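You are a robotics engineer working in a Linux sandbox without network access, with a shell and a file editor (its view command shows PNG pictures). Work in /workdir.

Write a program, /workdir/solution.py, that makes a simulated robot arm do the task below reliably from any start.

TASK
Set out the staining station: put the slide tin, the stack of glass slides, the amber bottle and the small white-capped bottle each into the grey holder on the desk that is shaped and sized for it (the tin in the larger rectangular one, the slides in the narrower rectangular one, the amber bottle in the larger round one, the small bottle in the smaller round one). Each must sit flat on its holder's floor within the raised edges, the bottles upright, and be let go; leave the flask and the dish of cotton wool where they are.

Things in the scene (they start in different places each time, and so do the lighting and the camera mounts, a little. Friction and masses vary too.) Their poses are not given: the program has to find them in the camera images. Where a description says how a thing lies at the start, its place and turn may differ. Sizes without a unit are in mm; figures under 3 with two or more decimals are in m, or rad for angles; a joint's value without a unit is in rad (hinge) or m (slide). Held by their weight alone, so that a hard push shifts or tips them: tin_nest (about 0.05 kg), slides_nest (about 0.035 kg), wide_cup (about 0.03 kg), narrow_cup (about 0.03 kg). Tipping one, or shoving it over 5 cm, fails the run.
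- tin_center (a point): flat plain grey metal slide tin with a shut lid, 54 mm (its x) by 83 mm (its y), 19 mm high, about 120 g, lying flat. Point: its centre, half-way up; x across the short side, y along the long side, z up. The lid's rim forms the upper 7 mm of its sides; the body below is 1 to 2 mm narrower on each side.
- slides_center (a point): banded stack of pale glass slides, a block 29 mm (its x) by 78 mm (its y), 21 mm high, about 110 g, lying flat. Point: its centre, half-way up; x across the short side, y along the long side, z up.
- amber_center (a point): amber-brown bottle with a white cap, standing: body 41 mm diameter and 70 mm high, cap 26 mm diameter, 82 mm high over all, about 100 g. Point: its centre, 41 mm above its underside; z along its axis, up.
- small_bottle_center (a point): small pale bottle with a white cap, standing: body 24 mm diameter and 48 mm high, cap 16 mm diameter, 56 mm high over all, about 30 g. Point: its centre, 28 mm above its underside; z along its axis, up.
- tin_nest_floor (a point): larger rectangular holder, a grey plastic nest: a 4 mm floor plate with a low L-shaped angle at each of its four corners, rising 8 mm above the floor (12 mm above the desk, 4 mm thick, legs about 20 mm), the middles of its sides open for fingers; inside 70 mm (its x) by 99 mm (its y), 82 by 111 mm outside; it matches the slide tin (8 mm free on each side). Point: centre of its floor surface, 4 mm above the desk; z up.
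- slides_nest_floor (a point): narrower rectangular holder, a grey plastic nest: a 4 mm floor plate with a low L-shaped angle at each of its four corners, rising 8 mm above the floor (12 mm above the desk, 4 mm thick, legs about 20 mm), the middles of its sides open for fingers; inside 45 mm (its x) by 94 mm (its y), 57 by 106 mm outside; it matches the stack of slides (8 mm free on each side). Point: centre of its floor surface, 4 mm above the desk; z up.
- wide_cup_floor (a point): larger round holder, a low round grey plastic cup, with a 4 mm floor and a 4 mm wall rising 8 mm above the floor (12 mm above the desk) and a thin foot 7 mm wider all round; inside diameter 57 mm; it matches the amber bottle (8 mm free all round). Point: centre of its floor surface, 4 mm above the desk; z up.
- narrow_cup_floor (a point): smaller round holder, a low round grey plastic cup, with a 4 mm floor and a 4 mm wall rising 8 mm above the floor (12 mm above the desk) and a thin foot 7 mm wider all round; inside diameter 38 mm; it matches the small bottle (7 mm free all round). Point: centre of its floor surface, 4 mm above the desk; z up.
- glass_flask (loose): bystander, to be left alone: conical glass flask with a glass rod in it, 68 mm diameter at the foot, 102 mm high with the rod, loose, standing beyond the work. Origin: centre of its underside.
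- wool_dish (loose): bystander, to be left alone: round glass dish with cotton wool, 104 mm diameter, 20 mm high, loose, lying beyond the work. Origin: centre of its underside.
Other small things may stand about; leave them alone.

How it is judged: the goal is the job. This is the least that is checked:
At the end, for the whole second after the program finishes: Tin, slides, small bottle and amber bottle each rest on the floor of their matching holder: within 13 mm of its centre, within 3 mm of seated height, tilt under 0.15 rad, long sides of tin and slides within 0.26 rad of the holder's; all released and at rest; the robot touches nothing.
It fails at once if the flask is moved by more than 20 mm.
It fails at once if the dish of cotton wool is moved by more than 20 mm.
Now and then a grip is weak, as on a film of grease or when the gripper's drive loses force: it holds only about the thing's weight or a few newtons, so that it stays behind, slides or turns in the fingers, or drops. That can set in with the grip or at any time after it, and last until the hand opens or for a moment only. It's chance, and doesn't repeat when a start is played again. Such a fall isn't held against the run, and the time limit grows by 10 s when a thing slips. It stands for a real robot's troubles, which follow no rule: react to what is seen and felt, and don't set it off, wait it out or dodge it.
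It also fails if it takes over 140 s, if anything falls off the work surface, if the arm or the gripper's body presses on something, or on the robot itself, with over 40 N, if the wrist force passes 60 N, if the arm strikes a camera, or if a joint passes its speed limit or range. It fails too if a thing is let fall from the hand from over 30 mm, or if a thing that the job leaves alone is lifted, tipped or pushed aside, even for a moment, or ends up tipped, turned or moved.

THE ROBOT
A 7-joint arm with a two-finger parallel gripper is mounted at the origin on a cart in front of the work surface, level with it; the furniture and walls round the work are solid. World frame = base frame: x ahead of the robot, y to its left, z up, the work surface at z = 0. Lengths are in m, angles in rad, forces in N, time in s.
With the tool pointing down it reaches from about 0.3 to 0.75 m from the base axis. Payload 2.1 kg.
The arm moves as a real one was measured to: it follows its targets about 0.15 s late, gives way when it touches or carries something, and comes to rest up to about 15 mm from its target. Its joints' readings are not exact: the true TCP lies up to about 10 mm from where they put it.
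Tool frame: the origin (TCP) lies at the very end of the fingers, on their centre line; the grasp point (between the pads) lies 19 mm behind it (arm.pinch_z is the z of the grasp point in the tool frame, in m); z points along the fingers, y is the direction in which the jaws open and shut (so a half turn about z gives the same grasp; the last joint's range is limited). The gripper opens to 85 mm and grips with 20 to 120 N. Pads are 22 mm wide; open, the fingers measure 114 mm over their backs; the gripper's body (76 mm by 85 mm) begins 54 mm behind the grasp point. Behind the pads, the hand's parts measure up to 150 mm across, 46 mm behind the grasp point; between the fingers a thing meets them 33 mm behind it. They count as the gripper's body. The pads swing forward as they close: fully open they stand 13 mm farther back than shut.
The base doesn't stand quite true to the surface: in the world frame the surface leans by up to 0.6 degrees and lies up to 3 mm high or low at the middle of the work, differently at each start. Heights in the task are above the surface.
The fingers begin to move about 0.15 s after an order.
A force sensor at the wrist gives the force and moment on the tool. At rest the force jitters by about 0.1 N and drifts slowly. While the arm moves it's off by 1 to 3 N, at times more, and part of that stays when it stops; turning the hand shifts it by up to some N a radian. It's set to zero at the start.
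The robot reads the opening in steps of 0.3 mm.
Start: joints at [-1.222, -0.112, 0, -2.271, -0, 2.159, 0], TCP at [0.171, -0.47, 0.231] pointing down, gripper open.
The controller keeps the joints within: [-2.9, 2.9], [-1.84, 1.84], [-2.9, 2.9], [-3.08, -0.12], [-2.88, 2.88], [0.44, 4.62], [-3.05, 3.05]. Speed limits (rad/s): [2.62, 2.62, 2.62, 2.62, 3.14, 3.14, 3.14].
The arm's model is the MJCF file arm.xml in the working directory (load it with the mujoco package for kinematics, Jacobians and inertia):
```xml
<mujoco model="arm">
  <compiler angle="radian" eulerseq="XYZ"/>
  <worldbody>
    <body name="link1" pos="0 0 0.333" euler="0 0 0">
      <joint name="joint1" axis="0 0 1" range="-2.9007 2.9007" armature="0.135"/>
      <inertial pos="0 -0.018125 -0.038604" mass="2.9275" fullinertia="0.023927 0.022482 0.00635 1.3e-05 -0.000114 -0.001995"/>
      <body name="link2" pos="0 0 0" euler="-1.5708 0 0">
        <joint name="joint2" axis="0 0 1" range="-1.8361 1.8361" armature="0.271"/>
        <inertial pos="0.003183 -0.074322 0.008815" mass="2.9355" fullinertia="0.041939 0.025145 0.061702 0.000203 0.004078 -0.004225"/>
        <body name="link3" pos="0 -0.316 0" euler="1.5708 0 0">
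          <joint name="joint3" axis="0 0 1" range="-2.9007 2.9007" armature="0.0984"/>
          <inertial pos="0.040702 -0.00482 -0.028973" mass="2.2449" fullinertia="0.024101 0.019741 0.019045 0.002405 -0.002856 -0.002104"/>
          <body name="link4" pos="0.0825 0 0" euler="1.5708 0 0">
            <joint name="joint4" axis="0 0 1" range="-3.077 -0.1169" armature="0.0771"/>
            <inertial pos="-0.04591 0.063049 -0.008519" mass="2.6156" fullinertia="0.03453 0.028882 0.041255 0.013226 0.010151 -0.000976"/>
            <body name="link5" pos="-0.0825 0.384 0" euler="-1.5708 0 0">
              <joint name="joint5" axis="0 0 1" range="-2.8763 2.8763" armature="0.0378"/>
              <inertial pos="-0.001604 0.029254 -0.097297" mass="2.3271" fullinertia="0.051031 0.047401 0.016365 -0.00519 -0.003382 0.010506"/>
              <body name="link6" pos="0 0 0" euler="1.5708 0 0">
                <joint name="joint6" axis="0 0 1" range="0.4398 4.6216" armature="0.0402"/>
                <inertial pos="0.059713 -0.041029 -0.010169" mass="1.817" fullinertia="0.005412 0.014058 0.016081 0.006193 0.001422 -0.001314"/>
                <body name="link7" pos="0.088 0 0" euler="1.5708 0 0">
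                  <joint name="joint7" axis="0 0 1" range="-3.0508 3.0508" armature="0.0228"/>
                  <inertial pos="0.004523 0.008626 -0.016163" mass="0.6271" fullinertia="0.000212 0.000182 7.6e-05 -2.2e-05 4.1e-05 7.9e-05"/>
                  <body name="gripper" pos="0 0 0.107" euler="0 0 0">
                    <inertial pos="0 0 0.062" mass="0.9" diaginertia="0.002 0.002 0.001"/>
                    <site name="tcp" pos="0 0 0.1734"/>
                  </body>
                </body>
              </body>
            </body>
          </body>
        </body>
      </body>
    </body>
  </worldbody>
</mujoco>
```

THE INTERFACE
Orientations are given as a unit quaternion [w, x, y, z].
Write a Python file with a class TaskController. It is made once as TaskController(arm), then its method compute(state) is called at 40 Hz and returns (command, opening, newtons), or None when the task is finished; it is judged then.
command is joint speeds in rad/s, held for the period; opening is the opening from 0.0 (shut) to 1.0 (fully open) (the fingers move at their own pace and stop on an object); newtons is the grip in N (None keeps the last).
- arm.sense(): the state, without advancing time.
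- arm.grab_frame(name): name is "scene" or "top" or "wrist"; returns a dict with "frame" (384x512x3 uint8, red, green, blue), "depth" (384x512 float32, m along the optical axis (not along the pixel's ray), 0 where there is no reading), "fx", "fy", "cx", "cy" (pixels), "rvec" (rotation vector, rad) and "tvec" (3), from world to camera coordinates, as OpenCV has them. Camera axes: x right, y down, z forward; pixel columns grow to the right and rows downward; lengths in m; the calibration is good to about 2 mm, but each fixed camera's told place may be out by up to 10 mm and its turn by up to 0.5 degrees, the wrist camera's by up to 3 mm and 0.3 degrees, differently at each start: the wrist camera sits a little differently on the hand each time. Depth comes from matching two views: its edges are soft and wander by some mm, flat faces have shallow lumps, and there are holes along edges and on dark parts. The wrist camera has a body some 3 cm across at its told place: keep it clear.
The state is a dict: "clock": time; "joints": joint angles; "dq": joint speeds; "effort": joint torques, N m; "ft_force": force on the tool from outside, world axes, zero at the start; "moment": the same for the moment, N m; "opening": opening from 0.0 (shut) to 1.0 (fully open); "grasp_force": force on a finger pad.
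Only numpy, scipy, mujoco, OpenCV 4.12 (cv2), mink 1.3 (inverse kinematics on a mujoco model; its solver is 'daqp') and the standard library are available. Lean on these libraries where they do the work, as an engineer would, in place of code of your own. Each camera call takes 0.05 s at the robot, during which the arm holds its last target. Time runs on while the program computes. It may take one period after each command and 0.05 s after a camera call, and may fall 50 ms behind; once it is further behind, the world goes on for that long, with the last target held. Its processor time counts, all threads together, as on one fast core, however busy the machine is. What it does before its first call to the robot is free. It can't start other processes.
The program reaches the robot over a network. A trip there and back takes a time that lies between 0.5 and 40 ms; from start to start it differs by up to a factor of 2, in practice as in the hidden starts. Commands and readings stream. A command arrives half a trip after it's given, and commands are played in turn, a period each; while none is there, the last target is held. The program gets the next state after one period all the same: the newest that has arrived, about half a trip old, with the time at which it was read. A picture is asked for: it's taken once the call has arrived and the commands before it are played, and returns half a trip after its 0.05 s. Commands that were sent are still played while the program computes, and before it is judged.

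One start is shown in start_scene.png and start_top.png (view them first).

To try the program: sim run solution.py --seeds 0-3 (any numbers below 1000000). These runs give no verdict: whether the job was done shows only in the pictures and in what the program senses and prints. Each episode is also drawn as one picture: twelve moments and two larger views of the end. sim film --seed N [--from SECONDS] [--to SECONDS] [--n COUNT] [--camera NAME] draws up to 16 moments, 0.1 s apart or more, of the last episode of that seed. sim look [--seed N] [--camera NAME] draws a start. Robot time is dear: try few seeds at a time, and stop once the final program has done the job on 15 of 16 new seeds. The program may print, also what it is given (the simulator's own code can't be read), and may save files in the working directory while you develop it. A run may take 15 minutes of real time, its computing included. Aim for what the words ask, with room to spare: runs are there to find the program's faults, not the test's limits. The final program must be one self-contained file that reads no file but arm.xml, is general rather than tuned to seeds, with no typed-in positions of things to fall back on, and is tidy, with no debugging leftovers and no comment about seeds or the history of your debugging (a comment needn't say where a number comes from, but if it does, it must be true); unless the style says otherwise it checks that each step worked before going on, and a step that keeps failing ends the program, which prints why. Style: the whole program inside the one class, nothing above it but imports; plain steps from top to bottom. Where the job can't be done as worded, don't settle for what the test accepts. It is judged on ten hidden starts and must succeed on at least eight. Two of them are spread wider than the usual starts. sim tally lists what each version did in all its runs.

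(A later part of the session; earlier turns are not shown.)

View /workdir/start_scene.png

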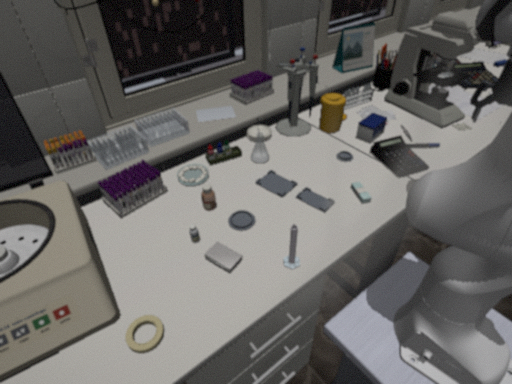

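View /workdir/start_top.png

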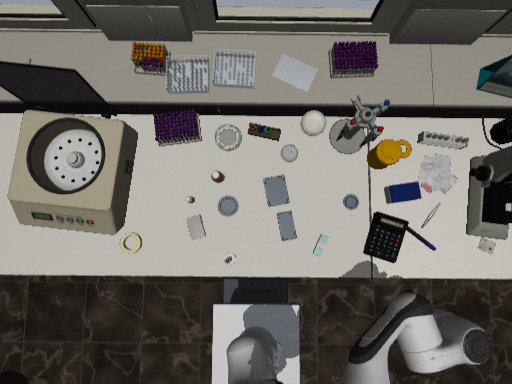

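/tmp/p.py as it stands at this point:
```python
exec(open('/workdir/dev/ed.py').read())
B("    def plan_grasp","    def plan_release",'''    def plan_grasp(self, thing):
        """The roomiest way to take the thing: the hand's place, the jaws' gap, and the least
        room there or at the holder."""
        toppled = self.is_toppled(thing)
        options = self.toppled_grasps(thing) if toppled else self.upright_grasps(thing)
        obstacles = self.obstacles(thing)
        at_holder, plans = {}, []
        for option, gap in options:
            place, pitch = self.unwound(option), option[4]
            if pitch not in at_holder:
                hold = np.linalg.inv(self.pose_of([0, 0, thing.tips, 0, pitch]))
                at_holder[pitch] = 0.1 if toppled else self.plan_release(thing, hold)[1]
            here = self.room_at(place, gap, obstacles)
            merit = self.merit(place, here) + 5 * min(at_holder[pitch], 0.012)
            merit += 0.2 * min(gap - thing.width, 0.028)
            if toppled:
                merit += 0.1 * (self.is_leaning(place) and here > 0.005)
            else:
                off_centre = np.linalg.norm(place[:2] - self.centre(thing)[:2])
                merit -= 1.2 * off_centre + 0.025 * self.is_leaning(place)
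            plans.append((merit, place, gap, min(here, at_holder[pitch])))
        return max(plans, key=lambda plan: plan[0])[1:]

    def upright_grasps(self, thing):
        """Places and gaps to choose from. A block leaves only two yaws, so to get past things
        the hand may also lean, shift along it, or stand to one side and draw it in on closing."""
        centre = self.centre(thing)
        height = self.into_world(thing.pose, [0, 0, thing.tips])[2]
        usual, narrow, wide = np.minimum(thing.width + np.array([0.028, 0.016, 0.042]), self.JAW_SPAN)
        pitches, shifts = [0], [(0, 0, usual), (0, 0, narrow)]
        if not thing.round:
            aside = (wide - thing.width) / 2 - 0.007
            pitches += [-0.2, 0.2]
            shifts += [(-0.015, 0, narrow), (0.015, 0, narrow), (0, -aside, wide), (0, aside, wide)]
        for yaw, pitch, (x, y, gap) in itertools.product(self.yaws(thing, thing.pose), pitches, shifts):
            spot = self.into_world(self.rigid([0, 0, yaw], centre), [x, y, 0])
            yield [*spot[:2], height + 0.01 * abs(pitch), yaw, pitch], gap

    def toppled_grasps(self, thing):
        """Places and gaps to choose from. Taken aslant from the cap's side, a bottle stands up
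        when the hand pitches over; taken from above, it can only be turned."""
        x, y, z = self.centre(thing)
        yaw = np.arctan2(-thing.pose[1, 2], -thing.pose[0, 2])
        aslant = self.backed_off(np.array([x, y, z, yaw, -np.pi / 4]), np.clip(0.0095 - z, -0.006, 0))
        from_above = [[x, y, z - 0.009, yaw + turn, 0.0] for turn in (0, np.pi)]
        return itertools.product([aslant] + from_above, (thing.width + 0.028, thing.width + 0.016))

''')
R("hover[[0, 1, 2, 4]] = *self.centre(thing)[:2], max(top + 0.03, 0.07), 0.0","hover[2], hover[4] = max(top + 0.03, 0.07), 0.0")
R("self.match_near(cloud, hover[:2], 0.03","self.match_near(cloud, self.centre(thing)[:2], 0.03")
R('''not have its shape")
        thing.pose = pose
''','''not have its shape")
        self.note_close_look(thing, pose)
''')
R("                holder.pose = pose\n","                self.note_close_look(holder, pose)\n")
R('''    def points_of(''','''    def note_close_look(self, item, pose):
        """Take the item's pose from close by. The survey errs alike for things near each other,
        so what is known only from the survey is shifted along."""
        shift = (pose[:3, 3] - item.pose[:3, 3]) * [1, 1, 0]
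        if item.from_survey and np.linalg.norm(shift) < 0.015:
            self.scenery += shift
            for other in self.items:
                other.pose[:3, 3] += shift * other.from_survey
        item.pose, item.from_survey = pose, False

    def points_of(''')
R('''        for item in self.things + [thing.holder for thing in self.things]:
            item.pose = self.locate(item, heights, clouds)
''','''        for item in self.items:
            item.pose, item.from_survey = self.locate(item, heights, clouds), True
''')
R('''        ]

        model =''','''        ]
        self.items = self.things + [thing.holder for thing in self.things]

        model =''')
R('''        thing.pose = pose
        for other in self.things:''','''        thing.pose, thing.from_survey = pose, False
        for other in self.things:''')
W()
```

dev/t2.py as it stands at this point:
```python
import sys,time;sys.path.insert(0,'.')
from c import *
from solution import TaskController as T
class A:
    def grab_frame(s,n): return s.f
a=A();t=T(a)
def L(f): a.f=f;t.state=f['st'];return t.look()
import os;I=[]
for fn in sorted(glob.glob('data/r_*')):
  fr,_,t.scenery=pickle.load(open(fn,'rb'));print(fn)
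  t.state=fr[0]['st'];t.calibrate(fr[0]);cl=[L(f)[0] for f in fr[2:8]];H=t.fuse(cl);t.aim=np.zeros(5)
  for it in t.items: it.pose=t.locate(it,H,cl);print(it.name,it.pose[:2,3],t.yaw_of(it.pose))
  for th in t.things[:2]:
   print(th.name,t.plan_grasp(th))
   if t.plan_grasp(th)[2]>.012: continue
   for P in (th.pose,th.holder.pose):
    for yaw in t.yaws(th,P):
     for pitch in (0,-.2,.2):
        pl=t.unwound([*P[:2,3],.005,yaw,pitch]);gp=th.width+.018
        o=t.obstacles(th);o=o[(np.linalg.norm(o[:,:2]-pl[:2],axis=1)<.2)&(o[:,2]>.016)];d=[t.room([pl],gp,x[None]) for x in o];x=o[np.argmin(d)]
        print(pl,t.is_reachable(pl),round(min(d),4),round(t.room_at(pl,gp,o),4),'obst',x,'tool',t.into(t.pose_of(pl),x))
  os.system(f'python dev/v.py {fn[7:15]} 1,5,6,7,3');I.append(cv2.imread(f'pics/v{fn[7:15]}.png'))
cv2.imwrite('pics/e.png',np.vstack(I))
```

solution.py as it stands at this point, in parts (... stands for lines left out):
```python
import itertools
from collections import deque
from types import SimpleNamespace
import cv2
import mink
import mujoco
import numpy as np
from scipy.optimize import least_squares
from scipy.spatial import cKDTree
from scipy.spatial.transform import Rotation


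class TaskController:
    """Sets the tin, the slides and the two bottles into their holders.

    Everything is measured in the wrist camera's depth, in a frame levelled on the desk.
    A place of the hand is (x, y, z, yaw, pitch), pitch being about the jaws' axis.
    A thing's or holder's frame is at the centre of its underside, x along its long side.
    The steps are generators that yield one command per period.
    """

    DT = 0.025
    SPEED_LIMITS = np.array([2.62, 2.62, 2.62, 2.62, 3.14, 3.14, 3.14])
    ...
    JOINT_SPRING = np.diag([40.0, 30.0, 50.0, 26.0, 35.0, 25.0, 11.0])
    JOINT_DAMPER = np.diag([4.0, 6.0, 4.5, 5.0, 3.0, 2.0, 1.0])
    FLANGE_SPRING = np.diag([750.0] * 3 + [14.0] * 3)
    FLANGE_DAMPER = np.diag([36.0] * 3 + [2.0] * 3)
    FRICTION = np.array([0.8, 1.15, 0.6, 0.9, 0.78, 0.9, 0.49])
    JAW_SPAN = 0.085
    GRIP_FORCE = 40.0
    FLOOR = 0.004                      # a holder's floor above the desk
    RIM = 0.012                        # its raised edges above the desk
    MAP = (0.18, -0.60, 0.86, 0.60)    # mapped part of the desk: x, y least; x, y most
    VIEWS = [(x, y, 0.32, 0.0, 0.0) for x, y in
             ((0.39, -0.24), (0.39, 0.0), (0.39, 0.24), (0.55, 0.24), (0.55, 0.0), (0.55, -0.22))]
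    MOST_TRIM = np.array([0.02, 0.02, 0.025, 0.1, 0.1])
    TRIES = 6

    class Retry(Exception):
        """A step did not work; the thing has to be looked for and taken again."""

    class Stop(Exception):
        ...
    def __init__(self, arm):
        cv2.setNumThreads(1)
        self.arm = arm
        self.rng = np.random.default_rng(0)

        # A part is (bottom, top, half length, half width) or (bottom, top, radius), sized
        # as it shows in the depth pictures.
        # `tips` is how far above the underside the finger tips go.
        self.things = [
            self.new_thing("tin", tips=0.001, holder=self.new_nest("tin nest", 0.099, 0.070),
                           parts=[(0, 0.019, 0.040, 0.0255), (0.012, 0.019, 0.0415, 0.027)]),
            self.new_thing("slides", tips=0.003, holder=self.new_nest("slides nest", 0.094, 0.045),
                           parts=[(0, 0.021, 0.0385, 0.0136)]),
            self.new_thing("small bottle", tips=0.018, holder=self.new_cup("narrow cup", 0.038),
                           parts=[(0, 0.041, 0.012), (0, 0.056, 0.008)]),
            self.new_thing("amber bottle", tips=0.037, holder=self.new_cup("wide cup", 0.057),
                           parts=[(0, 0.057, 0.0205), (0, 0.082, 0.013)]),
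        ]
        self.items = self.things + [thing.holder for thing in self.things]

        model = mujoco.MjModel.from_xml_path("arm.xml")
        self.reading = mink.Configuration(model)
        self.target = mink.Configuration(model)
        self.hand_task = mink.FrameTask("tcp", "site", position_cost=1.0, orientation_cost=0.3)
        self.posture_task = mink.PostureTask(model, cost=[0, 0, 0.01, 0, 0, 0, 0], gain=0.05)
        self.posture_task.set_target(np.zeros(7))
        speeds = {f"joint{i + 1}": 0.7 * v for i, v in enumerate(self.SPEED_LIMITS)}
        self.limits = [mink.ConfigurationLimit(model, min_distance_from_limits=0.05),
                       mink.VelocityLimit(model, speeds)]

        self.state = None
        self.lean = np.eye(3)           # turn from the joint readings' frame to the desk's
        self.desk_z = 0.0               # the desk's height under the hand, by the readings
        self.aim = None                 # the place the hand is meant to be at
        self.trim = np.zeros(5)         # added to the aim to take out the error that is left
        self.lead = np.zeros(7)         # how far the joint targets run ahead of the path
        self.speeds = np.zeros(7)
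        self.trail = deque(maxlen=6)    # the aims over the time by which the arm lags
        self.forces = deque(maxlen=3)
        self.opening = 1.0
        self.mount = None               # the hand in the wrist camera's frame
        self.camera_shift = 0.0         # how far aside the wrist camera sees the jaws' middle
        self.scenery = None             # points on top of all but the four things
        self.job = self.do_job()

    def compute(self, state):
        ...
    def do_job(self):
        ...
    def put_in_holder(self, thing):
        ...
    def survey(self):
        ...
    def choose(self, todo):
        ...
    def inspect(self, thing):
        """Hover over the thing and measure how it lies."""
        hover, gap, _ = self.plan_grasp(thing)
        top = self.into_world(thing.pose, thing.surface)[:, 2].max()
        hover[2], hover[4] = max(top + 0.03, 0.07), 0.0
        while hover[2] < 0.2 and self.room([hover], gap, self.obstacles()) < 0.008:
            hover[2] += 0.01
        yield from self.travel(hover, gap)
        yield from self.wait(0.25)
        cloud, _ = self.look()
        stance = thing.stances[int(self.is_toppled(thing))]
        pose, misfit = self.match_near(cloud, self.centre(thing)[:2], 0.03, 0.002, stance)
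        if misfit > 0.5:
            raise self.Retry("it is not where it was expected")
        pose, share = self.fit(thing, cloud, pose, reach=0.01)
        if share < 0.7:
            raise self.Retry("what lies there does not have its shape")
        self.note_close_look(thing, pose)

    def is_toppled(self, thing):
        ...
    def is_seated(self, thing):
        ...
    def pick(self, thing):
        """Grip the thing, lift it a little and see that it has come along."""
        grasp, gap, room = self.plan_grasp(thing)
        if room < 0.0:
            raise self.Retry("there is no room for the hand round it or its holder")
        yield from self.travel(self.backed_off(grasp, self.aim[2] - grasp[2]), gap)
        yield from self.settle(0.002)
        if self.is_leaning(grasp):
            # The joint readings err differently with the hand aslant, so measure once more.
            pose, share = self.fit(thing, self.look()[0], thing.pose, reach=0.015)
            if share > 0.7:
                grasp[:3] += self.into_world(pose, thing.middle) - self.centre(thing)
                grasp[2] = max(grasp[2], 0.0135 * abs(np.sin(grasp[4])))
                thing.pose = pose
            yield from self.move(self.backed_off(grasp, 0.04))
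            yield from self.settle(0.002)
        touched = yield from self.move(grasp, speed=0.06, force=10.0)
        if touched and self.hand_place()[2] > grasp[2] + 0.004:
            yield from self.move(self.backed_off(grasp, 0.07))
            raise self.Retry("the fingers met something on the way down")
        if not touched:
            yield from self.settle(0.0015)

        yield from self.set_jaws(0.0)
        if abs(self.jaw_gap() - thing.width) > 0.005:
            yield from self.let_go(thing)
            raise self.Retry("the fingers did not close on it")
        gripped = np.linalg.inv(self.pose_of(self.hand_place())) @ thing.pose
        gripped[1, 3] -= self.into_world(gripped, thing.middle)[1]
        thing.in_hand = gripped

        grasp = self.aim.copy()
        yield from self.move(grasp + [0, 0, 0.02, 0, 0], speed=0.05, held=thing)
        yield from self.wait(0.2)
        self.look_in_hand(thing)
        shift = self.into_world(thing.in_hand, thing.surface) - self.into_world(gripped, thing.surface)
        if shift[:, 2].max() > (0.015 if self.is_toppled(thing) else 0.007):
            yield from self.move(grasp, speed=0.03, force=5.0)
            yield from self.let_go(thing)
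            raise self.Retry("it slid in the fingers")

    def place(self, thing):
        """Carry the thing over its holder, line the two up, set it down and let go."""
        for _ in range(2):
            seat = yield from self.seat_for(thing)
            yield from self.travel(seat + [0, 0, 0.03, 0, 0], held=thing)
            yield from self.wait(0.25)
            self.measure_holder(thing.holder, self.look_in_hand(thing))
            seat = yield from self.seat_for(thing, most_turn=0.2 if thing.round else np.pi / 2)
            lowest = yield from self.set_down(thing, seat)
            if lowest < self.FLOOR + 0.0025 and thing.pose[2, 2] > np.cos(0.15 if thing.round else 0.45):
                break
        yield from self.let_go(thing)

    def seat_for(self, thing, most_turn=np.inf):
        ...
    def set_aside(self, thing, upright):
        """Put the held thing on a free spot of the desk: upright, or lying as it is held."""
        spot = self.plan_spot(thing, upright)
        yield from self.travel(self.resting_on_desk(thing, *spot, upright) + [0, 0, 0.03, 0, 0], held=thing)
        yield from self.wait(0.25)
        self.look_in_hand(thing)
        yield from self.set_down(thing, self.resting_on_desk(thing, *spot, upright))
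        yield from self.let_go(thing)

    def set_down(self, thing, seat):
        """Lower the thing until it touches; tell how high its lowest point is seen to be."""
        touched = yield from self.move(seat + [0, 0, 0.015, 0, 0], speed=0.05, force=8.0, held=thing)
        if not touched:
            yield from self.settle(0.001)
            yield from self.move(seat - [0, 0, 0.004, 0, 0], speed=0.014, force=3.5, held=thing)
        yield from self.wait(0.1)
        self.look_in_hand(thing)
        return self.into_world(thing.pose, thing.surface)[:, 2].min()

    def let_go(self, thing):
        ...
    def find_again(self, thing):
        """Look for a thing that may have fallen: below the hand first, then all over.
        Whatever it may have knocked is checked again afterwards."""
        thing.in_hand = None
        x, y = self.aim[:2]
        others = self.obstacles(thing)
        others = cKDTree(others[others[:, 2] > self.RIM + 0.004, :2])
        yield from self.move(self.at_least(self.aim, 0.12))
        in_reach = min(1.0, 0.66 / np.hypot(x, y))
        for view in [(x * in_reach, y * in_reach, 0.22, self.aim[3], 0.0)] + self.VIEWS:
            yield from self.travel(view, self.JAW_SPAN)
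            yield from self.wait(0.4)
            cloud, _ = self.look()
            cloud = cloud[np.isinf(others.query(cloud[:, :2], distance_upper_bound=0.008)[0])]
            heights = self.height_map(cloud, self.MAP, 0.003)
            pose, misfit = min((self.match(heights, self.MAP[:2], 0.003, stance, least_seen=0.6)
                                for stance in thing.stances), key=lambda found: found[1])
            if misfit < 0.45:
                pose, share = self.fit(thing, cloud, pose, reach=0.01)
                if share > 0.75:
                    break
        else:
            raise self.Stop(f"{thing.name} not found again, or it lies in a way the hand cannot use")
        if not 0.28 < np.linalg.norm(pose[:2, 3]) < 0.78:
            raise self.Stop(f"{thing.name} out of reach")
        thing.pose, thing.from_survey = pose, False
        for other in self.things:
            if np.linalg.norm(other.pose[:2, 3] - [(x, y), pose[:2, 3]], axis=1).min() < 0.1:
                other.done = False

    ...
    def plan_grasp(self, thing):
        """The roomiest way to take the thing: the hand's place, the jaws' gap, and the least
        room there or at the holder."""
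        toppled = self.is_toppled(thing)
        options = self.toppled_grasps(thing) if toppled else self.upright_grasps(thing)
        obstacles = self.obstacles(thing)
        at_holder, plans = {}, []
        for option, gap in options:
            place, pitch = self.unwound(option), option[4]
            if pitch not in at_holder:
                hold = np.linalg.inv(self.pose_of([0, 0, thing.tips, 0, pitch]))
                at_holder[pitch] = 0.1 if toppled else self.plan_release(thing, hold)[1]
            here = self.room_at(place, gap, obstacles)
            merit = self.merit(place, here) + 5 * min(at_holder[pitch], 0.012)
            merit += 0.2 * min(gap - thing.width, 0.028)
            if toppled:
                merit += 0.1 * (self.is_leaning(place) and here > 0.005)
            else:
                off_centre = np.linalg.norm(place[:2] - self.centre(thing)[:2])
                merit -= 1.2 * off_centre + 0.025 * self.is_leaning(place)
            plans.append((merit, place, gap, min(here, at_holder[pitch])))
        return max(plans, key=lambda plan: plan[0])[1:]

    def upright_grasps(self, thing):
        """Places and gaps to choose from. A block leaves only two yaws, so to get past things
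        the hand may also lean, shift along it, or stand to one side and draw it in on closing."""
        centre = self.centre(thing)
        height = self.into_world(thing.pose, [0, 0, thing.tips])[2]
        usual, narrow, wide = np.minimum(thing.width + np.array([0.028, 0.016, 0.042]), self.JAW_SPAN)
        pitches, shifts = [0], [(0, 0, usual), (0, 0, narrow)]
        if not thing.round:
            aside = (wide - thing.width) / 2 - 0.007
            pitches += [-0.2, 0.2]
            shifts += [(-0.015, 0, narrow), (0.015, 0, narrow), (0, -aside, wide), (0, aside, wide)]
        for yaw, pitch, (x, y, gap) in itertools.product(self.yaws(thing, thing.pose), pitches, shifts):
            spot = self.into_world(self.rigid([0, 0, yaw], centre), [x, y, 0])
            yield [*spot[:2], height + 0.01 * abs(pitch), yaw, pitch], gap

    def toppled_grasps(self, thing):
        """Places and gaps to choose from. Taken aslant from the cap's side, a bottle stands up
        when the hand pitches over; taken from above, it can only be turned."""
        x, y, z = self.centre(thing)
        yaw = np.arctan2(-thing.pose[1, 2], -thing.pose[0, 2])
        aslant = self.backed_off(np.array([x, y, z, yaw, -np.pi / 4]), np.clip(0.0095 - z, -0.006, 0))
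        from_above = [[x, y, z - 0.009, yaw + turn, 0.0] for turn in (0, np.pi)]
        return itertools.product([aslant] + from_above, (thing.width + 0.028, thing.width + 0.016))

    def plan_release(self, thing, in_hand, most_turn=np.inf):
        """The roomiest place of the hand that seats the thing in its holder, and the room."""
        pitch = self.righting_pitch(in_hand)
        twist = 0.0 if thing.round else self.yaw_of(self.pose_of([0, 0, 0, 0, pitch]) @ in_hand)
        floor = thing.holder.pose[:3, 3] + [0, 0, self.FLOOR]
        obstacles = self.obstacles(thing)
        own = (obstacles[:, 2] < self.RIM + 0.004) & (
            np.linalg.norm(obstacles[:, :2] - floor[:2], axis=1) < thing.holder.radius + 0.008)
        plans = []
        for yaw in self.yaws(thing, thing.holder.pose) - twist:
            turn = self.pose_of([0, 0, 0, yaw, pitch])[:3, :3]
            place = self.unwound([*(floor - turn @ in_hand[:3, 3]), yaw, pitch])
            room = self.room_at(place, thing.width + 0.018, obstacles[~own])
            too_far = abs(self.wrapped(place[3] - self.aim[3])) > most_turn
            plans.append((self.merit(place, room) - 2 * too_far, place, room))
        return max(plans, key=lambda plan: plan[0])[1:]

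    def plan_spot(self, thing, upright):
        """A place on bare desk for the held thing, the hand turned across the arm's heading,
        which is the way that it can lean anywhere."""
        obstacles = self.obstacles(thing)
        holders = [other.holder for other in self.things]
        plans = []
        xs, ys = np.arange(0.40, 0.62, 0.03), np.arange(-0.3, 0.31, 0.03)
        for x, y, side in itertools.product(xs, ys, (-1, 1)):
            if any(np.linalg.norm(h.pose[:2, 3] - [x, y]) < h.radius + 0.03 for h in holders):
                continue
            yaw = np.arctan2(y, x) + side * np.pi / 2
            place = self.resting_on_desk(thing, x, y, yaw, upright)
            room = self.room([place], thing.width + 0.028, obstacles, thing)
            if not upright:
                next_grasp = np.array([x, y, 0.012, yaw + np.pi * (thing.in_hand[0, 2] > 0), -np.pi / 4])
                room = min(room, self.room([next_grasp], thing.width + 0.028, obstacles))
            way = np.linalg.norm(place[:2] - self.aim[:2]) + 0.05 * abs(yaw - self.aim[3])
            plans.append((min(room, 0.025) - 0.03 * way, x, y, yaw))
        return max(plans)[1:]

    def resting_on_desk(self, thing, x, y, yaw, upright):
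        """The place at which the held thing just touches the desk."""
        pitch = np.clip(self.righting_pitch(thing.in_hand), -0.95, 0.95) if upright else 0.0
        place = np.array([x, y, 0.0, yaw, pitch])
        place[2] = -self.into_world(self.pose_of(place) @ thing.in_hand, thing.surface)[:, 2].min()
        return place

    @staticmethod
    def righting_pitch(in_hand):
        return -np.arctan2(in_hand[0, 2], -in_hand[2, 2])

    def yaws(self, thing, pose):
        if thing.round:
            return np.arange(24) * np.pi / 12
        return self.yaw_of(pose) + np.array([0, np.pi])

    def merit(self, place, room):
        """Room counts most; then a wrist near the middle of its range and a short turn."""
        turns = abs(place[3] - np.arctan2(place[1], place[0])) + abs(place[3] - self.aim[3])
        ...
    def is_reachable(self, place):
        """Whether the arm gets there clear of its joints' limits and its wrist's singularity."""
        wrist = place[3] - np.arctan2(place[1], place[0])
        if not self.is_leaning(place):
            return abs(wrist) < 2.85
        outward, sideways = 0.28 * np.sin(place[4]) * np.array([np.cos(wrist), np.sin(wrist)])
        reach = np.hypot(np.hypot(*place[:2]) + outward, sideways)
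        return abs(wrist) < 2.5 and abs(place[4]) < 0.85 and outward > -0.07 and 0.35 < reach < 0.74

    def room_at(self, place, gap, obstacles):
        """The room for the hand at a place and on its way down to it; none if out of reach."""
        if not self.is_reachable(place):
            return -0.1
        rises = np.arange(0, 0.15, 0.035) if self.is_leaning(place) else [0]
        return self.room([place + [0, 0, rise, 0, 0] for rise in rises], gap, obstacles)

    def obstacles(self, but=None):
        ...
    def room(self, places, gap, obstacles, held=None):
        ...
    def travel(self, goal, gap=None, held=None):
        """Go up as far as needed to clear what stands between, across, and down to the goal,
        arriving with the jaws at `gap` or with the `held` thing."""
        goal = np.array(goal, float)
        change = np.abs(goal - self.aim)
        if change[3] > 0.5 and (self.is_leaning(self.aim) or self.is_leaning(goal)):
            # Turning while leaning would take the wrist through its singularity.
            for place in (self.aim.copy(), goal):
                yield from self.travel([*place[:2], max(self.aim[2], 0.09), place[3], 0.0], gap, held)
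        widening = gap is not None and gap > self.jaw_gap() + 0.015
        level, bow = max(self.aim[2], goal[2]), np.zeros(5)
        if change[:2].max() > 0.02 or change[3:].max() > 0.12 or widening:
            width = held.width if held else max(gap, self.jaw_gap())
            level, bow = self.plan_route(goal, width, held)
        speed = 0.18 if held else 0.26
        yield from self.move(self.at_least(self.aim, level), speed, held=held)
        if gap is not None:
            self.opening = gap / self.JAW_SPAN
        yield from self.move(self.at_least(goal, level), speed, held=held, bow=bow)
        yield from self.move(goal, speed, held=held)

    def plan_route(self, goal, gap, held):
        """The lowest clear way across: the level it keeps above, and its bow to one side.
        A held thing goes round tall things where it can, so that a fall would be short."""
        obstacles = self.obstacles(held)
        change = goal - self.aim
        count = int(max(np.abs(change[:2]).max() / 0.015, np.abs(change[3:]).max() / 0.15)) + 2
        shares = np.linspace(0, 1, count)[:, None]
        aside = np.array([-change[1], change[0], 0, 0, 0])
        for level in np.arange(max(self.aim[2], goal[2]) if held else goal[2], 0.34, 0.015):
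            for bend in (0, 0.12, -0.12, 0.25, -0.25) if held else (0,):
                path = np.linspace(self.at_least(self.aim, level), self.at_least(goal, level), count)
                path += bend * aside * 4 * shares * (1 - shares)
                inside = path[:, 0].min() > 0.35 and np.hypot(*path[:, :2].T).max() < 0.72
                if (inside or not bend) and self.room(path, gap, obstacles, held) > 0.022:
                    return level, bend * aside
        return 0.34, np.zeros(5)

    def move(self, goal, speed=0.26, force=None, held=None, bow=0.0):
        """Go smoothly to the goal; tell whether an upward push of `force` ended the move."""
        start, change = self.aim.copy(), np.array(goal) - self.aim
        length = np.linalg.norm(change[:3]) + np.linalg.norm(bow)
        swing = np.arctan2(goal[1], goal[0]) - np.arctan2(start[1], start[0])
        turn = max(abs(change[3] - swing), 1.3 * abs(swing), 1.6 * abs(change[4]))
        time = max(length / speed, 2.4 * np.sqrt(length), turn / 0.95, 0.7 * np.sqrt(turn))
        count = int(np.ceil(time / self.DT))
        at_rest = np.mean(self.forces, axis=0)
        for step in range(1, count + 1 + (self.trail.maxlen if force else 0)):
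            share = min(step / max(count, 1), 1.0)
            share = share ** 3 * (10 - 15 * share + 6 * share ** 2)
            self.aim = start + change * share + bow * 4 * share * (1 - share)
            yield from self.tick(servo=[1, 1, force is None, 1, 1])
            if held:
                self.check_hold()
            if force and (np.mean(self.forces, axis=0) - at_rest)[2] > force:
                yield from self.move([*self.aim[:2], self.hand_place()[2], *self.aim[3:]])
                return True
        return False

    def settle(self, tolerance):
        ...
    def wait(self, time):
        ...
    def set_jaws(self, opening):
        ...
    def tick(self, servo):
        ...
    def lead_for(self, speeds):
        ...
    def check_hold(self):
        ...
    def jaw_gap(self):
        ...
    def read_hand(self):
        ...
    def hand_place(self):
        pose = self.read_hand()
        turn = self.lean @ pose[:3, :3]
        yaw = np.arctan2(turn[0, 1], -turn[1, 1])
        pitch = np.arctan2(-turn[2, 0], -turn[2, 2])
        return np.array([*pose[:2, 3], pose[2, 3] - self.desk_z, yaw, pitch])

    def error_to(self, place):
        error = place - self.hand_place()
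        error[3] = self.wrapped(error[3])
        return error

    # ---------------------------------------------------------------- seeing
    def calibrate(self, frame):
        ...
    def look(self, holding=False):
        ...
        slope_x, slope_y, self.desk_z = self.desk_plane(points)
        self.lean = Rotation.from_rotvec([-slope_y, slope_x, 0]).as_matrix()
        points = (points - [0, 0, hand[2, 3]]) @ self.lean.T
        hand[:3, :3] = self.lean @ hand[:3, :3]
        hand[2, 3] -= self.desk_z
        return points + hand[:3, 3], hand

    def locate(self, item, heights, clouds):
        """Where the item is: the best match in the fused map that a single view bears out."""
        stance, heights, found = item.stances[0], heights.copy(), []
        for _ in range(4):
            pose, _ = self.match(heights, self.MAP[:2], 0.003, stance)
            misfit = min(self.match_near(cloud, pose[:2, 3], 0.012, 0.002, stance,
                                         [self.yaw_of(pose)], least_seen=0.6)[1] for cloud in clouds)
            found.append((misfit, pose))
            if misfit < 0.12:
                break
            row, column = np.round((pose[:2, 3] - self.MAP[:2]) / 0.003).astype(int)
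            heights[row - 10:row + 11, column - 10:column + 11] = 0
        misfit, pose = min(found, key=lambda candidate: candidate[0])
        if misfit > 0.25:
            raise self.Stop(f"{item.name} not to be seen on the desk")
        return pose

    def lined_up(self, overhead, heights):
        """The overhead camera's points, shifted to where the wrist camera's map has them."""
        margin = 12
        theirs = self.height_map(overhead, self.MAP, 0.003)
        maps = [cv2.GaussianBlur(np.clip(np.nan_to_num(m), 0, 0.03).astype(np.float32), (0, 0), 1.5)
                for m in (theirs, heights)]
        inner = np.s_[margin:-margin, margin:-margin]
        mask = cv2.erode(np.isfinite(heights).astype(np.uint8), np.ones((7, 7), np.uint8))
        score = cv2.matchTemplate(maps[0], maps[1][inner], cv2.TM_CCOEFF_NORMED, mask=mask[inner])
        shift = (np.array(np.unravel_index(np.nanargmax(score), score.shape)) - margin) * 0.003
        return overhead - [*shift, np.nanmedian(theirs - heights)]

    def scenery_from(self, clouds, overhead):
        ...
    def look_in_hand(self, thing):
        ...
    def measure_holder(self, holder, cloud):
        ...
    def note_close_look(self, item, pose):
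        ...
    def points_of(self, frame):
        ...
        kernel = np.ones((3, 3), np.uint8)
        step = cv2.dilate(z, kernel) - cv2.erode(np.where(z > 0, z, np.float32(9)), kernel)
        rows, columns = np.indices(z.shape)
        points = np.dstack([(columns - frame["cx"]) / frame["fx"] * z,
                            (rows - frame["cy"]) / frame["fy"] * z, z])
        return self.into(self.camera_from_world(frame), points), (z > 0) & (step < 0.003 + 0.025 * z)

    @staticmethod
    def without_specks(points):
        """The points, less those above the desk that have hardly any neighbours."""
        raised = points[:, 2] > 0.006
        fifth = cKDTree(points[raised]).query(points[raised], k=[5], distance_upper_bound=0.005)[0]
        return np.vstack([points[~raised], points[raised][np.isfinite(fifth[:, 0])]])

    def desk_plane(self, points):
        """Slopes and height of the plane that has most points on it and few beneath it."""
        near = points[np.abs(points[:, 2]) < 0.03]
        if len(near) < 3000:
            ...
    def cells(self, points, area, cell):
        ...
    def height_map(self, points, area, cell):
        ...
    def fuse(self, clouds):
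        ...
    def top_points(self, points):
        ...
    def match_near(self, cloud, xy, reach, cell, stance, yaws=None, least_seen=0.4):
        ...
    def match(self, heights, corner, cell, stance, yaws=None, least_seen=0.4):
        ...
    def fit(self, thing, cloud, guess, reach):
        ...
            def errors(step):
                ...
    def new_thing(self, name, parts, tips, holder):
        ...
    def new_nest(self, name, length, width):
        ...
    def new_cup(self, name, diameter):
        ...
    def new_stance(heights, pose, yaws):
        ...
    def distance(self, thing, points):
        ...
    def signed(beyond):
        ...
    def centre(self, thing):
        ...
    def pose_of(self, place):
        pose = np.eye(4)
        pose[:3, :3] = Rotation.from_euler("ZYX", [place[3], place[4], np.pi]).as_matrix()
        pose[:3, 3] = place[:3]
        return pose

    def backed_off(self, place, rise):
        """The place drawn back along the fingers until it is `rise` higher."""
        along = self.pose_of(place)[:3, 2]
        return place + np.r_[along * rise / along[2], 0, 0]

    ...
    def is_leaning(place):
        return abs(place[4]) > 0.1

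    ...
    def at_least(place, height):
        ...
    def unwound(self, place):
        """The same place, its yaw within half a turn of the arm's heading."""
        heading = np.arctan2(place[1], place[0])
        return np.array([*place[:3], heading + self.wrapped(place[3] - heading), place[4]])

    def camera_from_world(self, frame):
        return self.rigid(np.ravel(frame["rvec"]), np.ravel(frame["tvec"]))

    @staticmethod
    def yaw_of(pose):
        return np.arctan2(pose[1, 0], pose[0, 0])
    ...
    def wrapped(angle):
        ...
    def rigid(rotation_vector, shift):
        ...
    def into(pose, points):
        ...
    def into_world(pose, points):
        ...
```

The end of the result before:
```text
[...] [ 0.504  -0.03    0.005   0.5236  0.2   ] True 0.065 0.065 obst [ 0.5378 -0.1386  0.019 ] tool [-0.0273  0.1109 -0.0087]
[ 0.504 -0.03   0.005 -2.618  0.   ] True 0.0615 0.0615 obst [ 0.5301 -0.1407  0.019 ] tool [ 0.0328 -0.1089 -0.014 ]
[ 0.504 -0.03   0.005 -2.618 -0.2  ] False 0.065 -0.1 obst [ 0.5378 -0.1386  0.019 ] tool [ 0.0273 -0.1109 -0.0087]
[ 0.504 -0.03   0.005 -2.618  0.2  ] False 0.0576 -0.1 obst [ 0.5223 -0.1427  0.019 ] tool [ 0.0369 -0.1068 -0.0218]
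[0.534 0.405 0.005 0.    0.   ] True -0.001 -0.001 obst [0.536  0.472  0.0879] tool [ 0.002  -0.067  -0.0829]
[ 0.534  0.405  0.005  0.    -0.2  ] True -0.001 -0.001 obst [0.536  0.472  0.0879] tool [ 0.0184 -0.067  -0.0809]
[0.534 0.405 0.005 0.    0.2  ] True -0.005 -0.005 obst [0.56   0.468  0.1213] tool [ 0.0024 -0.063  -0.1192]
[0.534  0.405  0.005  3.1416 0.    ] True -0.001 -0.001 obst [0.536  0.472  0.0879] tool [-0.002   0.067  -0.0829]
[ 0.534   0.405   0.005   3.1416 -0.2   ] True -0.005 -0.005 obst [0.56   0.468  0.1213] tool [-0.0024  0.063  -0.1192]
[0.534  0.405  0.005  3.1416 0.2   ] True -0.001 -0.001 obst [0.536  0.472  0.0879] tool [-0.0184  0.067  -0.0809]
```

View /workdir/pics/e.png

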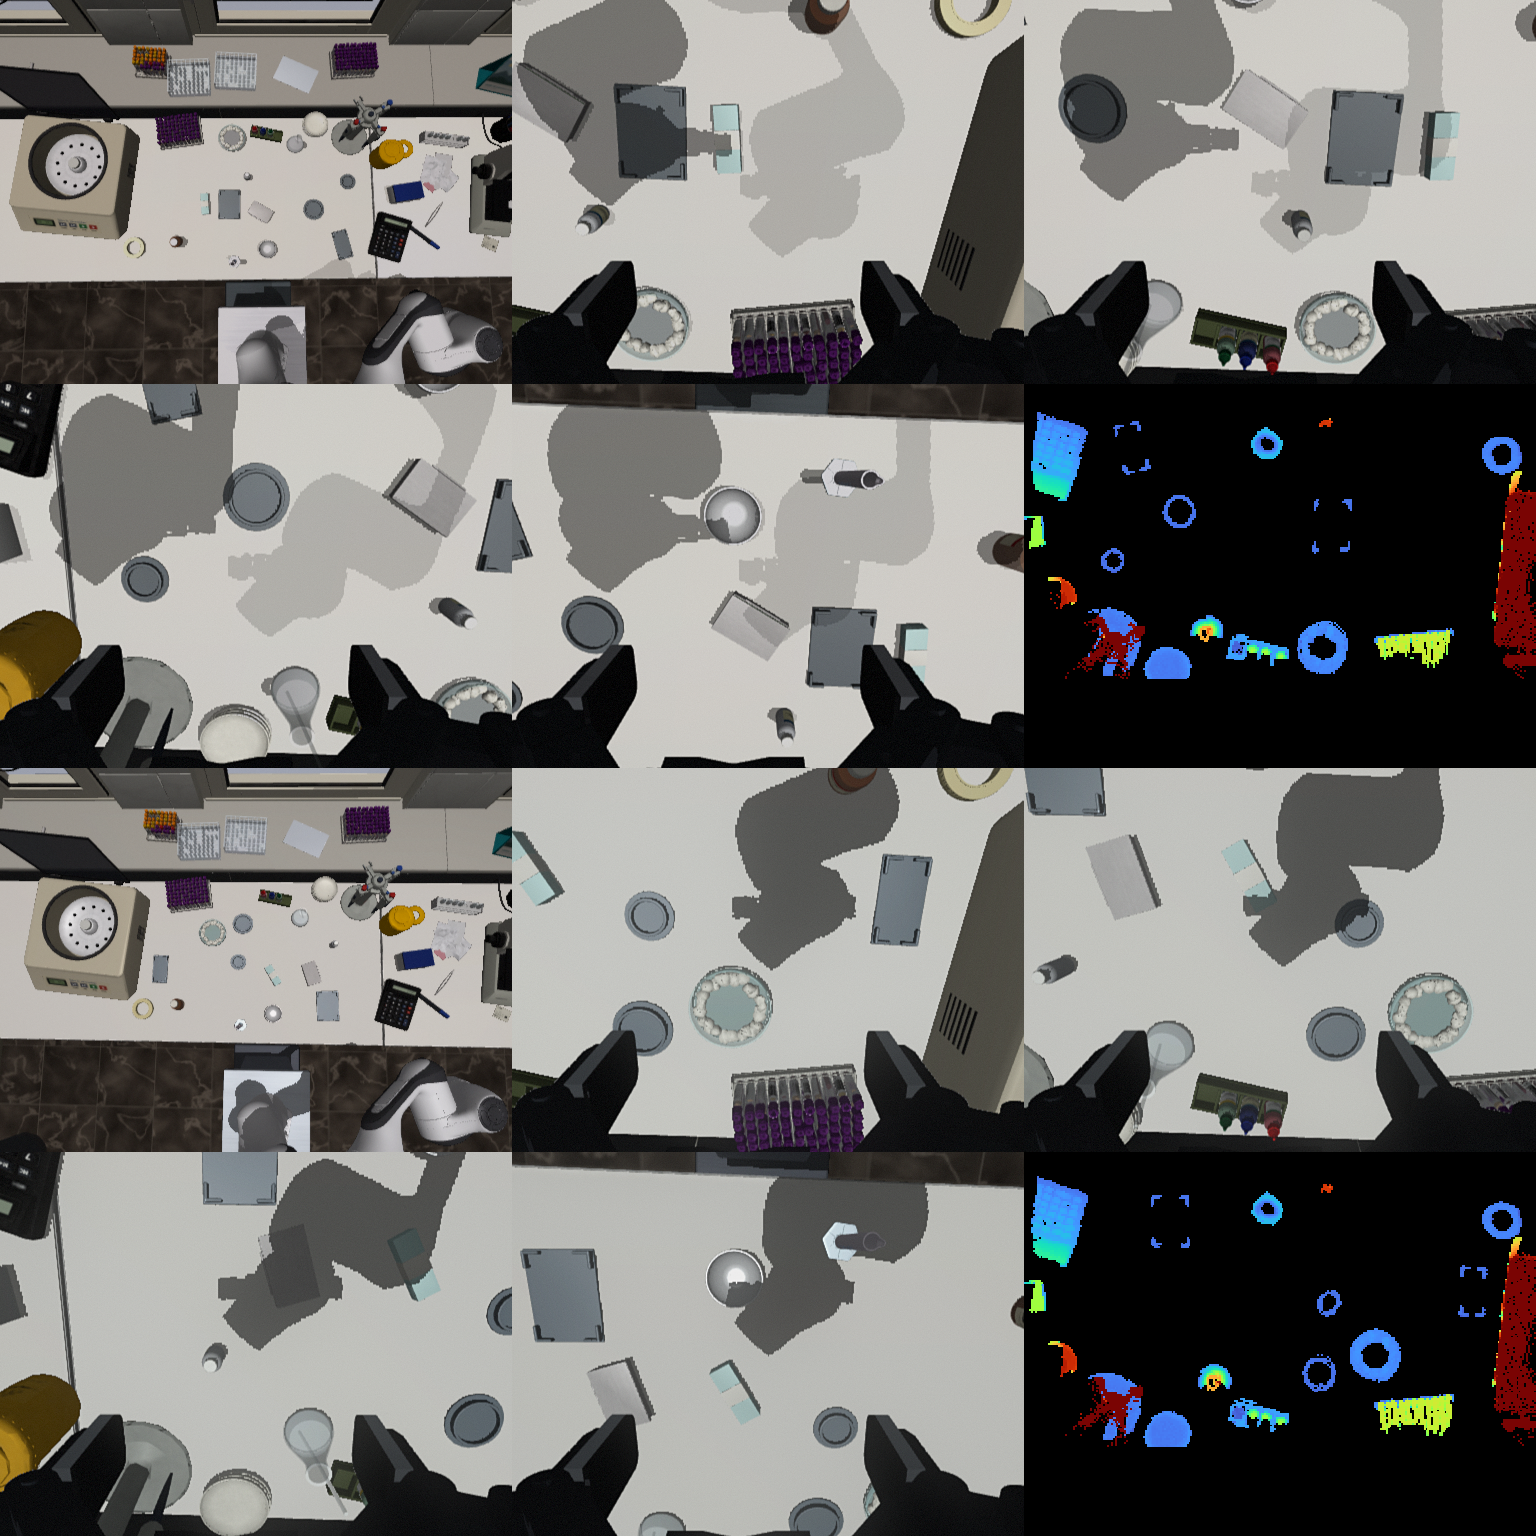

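```bash
cd /workdir; cat > /tmp/p.py <<'E'
exec(open('/workdir/dev/ed.py').read())
import re
R("A place of the hand is (x, y, z, yaw, pitch), pitch being about the jaws' axis.","A place of the hand is (x, y, z, yaw, pitch, roll), pitch being about the jaws' axis.")
R("(x, y, 0.32, 0.0, 0.0)","(x, y, 0.32, 0, 0, 0)")
R("[0.02, 0.02, 0.025, 0.1, 0.1]","[0.02, 0.02, 0.025, 0.1, 0.1, 0.1]")
R("self.trim = np.zeros(5)","self.trim = np.zeros(6)")
R("hover[2], hover[4] = max(top + 0.03, 0.07), 0.0","hover[2], hover[4:] = max(top + 0.03, 0.07), 0.0")
R("grasp + [0, 0, 0.02, 0, 0]","self.raised(grasp, 0.02)")
R("seat + [0, 0, 0.03, 0, 0]","self.raised(seat, 0.03)")
R("self.resting_on_desk(thing, *spot, upright) + [0, 0, 0.03, 0, 0]","self.raised(self.resting_on_desk(thing, *spot, upright), 0.03)")
R("seat + [0, 0, 0.015, 0, 0]","self.raised(seat, 0.015)")
R("seat - [0, 0, 0.004, 0, 0]","self.raised(seat, -0.004)")
R("0.22, self.aim[3], 0.0)","0.22, self.aim[3], 0, 0)")
R("self.pose_of([0, 0, thing.tips, 0, pitch])","self.pose_of([0, 0, thing.tips, 0, pitch, 0])")
R("yaw, pitch], gap","yaw, pitch, 0], gap")
R("np.array([x, y, z, yaw, -np.pi / 4]), np.clip(0.0095 - z, -0.006, 0))","[x, y, z, yaw, -np.pi / 4, 0], np.clip(0.0095 - z, -0.006, 0))")
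R("yaw + turn, 0.0]","yaw + turn, 0, 0]")
B("    def plan_release","    def plan_spot",'''    def plan_release(self, thing, in_hand, most_turn=np.inf):
        """The roomiest place of the hand that seats the thing in its holder, and the room.
        Beside a wall the hand may roll a little and set a block down on one long edge."""
        pitch = self.righting_pitch(in_hand)
        twist = 0.0 if thing.round else self.yaw_of(self.pose_of([0, 0, 0, 0, pitch, 0]) @ in_hand)
        floor = thing.holder.pose[:3, 3] + [0, 0, self.FLOOR]
        obstacles = self.obstacles(thing)
        own = (obstacles[:, 2] < self.RIM + 0.004) & (
            np.linalg.norm(obstacles[:, :2] - floor[:2], axis=1) < thing.holder.radius + 0.008)
        rolls = [0] if thing.round else [0, -0.16, 0.16]
        plans = []
        for yaw, roll in itertools.product(self.yaws(thing, thing.holder.pose) - twist, rolls):
            place = self.unwound(self.resting_on(floor, thing, in_hand, [yaw, pitch, roll]))
            room = self.room_at(place, thing.width + 0.018, obstacles[~own])
            too_far = abs(self.wrapped(place[3] - self.aim[3])) > most_turn
            plans.append((self.merit(place, room) - 0.1 * abs(roll) - 2 * too_far, place, room))
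        return max(plans, key=lambda plan: plan[0])[1:]

''')
R("next_grasp = np.array([x, y, 0.012, yaw + np.pi * (thing.in_hand[0, 2] > 0), -np.pi / 4])","next_grasp = [x, y, 0.012, yaw + np.pi * (thing.in_hand[0, 2] > 0), -np.pi / 4, 0]")
B("    def resting_on_desk","    @staticmethod\n    def righting",'''    def resting_on_desk(self, thing, x, y, yaw, upright):
        pitch = np.clip(self.righting_pitch(thing.in_hand), -0.95, 0.95) if upright else 0.0
        place = self.resting_on([x, y, 0], thing, thing.in_hand, [yaw, pitch, 0])
        place[:2] = x, y
        return place

    def resting_on(self, point, thing, in_hand, angles):
        """The place with these angles at which the held thing stands on the point's level,
        the centre of its underside over the point."""
        pose = self.pose_of([0, 0, 0, *angles]) @ in_hand
        lowest = self.into_world(pose, thing.surface)[:, 2].min()
        return np.array([*(point - np.array([*pose[:2, 3], lowest])), *angles])

''')
B("        wrist = place[3] - np.arctan2(place[1], place[0])\n        if not","    def room_at",'''        heading = np.arctan2(place[1], place[0])
        wrist = abs(place[3] - heading)
        if not self.is_leaning(place):
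            return wrist < 2.85
        outward, sideways, down = -0.28 * self.pose_of([0, 0, 0, place[3] - heading, *place[4:]])[:3, 2]
        reach = np.hypot(np.hypot(*place[:2]) + outward, sideways)
        return wrist < 2.5 and down > 0.185 and outward > -0.07 and 0.35 < reach < 0.74

'''.replace("down","up"))
R("[place + [0, 0, rise, 0, 0] for rise in rises]","[self.raised(place, rise) for rise in rises]")
R("place[3], 0.0], gap, held)","place[3], 0, 0], gap, held)")
R("max(self.aim[2], goal[2]), np.zeros(5)","max(self.aim[2], goal[2]), 0.0")
R("change[0], 0, 0, 0])","change[0], 0, 0, 0, 0])")
R("return 0.34, np.zeros(5)","return 0.34, 0.0")
R("1.6 * abs(change[4]))","1.6 * np.hypot(*change[4:]))")
R("servo=[1, 1, force is None, 1, 1]","servo=[1, 1, force is None, 1, 1, 1]")
B("        turn = self.lean @ pose","    def error_to",'''        yaw, pitch, roll = Rotation.from_matrix(self.lean @ pose[:3, :3]).as_euler("ZYX")
        return np.array([*pose[:2, 3], pose[2, 3] - self.desk_z, yaw, pitch, self.wrapped(roll - np.pi)])

''')
R("[place[3], place[4], np.pi]","[place[3], place[4], np.pi + place[5]]")
R("np.r_[along * rise / along[2], 0, 0]","np.r_[along * rise / along[2], 0, 0, 0]")
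R("return abs(place[4]) > 0.1","return np.hypot(*place[4:]) > 0.1")
R("self.wrapped(place[3] - heading), place[4]])","self.wrapped(place[3] - heading), *place[4:]])")
R('''    @staticmethod
    def at_least''','''    @staticmethod
    def raised(place, rise):
        return place + np.array([0, 0, rise, 0, 0, 0])

    @staticmethod
    def at_least''')
# exclusive detection
B("    def locate(","    def lined_up",'''    def locate(self, item, heights, clouds):
        """Where the item is: the match, away from the items found before, that fits best both
        the fused map and the clearest single view."""
        stance, heights, found = item.stances[0], heights.copy(), []
        taken = [other.pose[:2, 3] for other in self.items if other.pose is not None]
        cells = np.dstack(np.indices(heights.shape)) * 0.003 + self.MAP[:2]
        for _ in range(3):
            for xy in taken:
                heights[np.linalg.norm(cells - xy, axis=2) < 0.028] = 0
            pose, fused = self.match(heights, self.MAP[:2], 0.003, stance)
            single = min(self.match_near(cloud, pose[:2, 3], 0.012, 0.002, stance,
                                         [self.yaw_of(pose)], least_seen=0.6)[1] for cloud in clouds)
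            found.append((fused + single, pose))
            taken = [pose[:2, 3]]
        misfit, pose = min(found, key=lambda candidate: candidate[0])
        if misfit > 0.5:
            raise self.Stop(f"{item.name} not to be seen on the desk")
        return pose

''')
W()
E
python /tmp/p.py; grep -n "0, 0\]\|zeros(5)" solution.py | cut -c1-150
sed -i 's/np.zeros(5)/np.zeros(6)/; s/for it in t.items: it.pose=t.locate/for it in t.items: it.pose=None\n  for it in t.items: it.pose=t.locate/; s/yaw,pitch\])/yaw,pitch,0])/; /os.system/d; /imwrite/d' dev/t2.py
sed -i 's/^a=A();t=T(a)/a=A();t=T(a);mm=t.match\ndef M(h,*x,**k):\n    r=mm(h,*x,**k)\n    if h.shape[0]>200: print("   fused",r[0][:2,3],round(float(r[1]),2),end="")\n    else: print(" %.2f"%r[1],end="")\n    return r\nt.match=M/' dev/t2.py; python dev/t2.py
```

```text
71:        self.posture_task = mink.PostureTask(model, cost=[0, 0, 0.01, 0, 0, 0, 0], gain=0.05)
166:                thing.pose = thing.holder.pose @ self.rigid([0, 0, 0], [0, 0, self.FLOOR])
367:        from_above = [[x, y, z - 0.009, yaw + turn, 0, 0] for turn in (0, np.pi)]
475:            blocks[0, 0] = place[3] - np.arctan2(place[1], place[0])    # it turns with the arm
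495:                yield from self.travel([*place[:2], max(self.aim[2], 0.09), place[3], 0, 0], gap, held)
515:        aside = np.array([-change[1], change[0], 0, 0, 0, 0])
838:            pose = pose @ step @ self.rigid([0, 0, 0], -thing.middle)
920:        return place + np.r_[along * rise / along[2], 0, 0, 0]
928:        return place + np.array([0, 0, rise, 0, 0, 0])
944:        return np.arctan2(pose[1, 0], pose[0, 0])
data/r_85291085.pkl
   fused [ 0.504 -0.009] 0.03 0.02 0.02 0.02 0.02 0.03 0.03   fused [ 0.336 -0.489] 0.29 0.28 inf inf inf inf inf   fused [ 0.366 -0.444] 0.32 0.37 inf inf inf inf inftin [ 0.504 -0.009] 1.0471975511965976
   fused [0.543 0.201] 0.07 inf 0.04 0.05 0.05 0.05 inf   fused [ 0.804 -0.315] 0.26 inf inf inf inf inf 0.28   fused [0.813 0.12 ] 0.28 inf inf inf 0.29 0.26 infslides [0.543 0.201] 0.0
   fused [0.642 0.033] 0.09 1.00 0.04 inf 0.03 0.01 0.02   fused [0.813 0.   ] 0.25 inf inf inf inf 0.23 inf   fused [ 0.801 -0.06 ] 0.31 inf inf inf inf 0.28 infsmall bottle [0.642 0.033] 0.0
   fused [0.405 0.309] 0.05 inf inf 0.01 0.18 inf inf   fused [ 0.564 -0.519] 0.17 0.19 inf inf inf inf inf   fused [ 0.762 -0.156] 0.23 inf inf inf inf 0.16 0.19amber bottle [0.405 0.309] 0.0
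   fused [0.54  0.108] 0.08 inf 0.09 0.10 0.12 0.12 inf   fused [0.54  0.108] 0.29 inf 0.09 0.10 0.12 0.12 inf   fused [0.54  0.108] 0.29 inf 0.09 0.10 0.12 0.12 inftin nest [0.54  0.108] 0.0
   fused [ 0.372 -0.315] 0.09 0.18 inf inf inf inf inf   fused [ 0.372 -0.315] 0.35 0.18 inf inf inf inf inf   fused [ 0.372 -0.315] 0.35 0.18 inf inf inf inf infslides nest [ 0.372 -0.315] 0.2617993877991494
   fused [ 0.612 -0.354] 0.06 0.07 inf inf inf inf 0.08   fused [0.504 0.129] 0.43 inf 0.38 0.42 0.39 0.40 inf   fused [0.576 0.087] 0.45 0.35 0.38 0.39 0.42 0.42 0.32narrow cup [ 0.612 -0.354] 0.0
   fused [ 0.51  -0.213] 0.06 0.05 0.08 inf inf 0.06 0.05   fused [ 0.51  -0.213] 0.38 0.05 0.08 inf inf 0.06 0.05   fused [ 0.51  -0.213] 0.38 0.05 0.08 inf inf 0.06 0.05wide cup [ 0.51  -0.213] 0.0
tin (array([ 0.504 , -0.009 ,  0.001 ,  1.0472,  0.    ,  0.    ]), np.float64(0.082), np.float64(0.02840000000000014))
slides (array([0.543, 0.201, 0.003, 0.   , 0.   , 0.   ]), np.float64(0.0432), np.float64(0.02655484889808275))
data/r_85299245.pkl
   fused [ 0.51  -0.174] 0.02 0.02 0.02 inf inf 0.01 0.02   fused [ 0.33  -0.486] 0.28 0.28 inf inf inf inf inf   fused [ 0.36  -0.441] 0.31 0.35 inf inf inf inf inftin [ 0.51  -0.174] 0.2617993877991494
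   fused [ 0.504 -0.03 ] 0.08 0.03 0.03 0.03 0.02 0.02 0.03   fused [0.705 0.207] 0.27 inf inf 0.28 0.25 0.27 inf   fused [0.648 0.171] 0.28 inf inf 0.31 0.33 0.30 infslides [ 0.504 -0.03 ] 0.5235987755982988
   fused [ 0.615 -0.264] 0.08 0.06 inf inf inf 0.04 0.04   fused [0.807 0.   ] 0.22 inf inf inf inf 0.21 inf   fused [ 0.795 -0.06 ] 0.32 inf inf inf inf 0.25 infsmall bottle [ 0.615 -0.264] 0.0
   fused [0.396 0.333] 0.04 inf inf 0.01 0.37 inf inf   fused [ 0.558 -0.516] 0.18 0.19 inf inf inf inf inf   fused [ 0.444 -0.504] 0.29 0.28 inf inf inf inf infamber bottle [0.396 0.333] 0.0
   fused [ 0.384 -0.234] 0.07 0.04 0.06 inf inf inf inf   fused [ 0.384 -0.234] 0.27 0.04 0.06 inf inf inf inf   fused [ 0.384 -0.234] 0.27 0.04 0.06 inf inf inf inftin nest [ 0.384 -0.234] 0.0
   fused [0.534 0.405] 0.07 inf inf 0.67 0.14 inf inf   fused [0.534 0.405] 0.33 inf inf 0.67 0.14 inf inf   fused [0.534 0.405] 0.33 inf inf 0.67 0.14 inf infslides nest [0.534 0.405] 0.0
   fused [0.558 0.102] 0.11 0.10 0.08 0.08 0.07 0.05 0.53   fused [ 0.42  -0.213] 0.43 0.41 0.43 inf inf 0.35 0.36   fused [ 0.351 -0.252] 0.46 0.40 0.40 inf inf inf infnarrow cup [0.558 0.102] 0.0
   fused [0.708 0.081] 0.1 inf 0.12 0.10 0.06 0.08 0.07   fused [0.708 0.081] 0.42 inf 0.12 0.10 0.06 0.08 0.07   fused [0.708 0.081] 0.42 inf 0.12 0.10 0.06 0.08 0.07wide cup [0.708 0.081] 0.0
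tin (array([ 0.51  , -0.174 ,  0.001 ,  0.2618,  0.    ,  0.    ]), np.float64(0.082), np.float64(0.0506177964352092))
slides (array([ 0.504 , -0.03  ,  0.003 ,  0.5236,  0.    ,  0.    ]), np.float64(0.0552), np.float64(0.009924353064724556))
[ 0.504  -0.03    0.005   0.5236  0.      0.    ] True 0.0615 0.0615 obst [ 0.5301 -0.1407  0.019 ] tool [-0.0328  0.1089 -0.014 ]
[ 0.504  -0.03    0.005   0.5236 -0.2     0.    ] True 0.0576 0.0576 obst [ 0.5223 -0.1427  0.019 ] tool [-0.0369  0.1068 -0.0218]
[ 0.504  -0.03    0.005   0.5236  0.2     0.    ] True 0.065 0.065 obst [ 0.5378 -0.1386  0.019 ] tool [-0.0273  0.1109 -0.0087]
[ 0.504 -0.03   0.005 -2.618  0.     0.   ] True 0.0615 0.0615 obst [ 0.5301 -0.1407  0.019 ] tool [ 0.0328 -0.1089 -0.014 ]
[ 0.504 -0.03   0.005 -2.618 -0.2    0.   ] False 0.065 -0.1 obst [ 0.5378 -0.1386  0.019 ] tool [ 0.0273 -0.1109 -0.0087]
[ 0.504 -0.03   0.005 -2.618  0.2    0.   ] False 0.0576 -0.1 obst [ 0.5223 -0.1427  0.019 ] tool [ 0.0369 -0.1068 -0.0218]
[0.534 0.405 0.005 0.    0.    0.   ] True -0.001 -0.001 obst [0.536  0.472  0.0879] tool [ 0.002  -0.067  -0.0829]
[ 0.534  0.405  0.005  0.    -0.2    0.   ] True -0.001 -0.001 obst [0.536  0.472  0.0879] tool [ 0.0184 -0.067  -0.0809]
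[0.534 0.405 0.005 0.    0.2   0.   ] True -0.005 -0.005 obst [0.56   0.468  0.1213] tool [ 0.0024 -0.063  -0.1192]
[0.534  0.405  0.005  3.1416 0.     0.    ] True -0.001 -0.001 obst [0.536  0.472  0.0879] tool [-0.002   0.067  -0.0829]
[ 0.534   0.405   0.005   3.1416 -0.2     0.    ] True -0.005 -0.005 obst [0.56   0.468  0.1213] tool [-0.0024  0.063  -0.1192]
[0.534  0.405  0.005  3.1416 0.2    0.    ] True -0.001 -0.001 obst [0.536  0.472  0.0879] tool [-0.0184  0.067  -0.0809]
```

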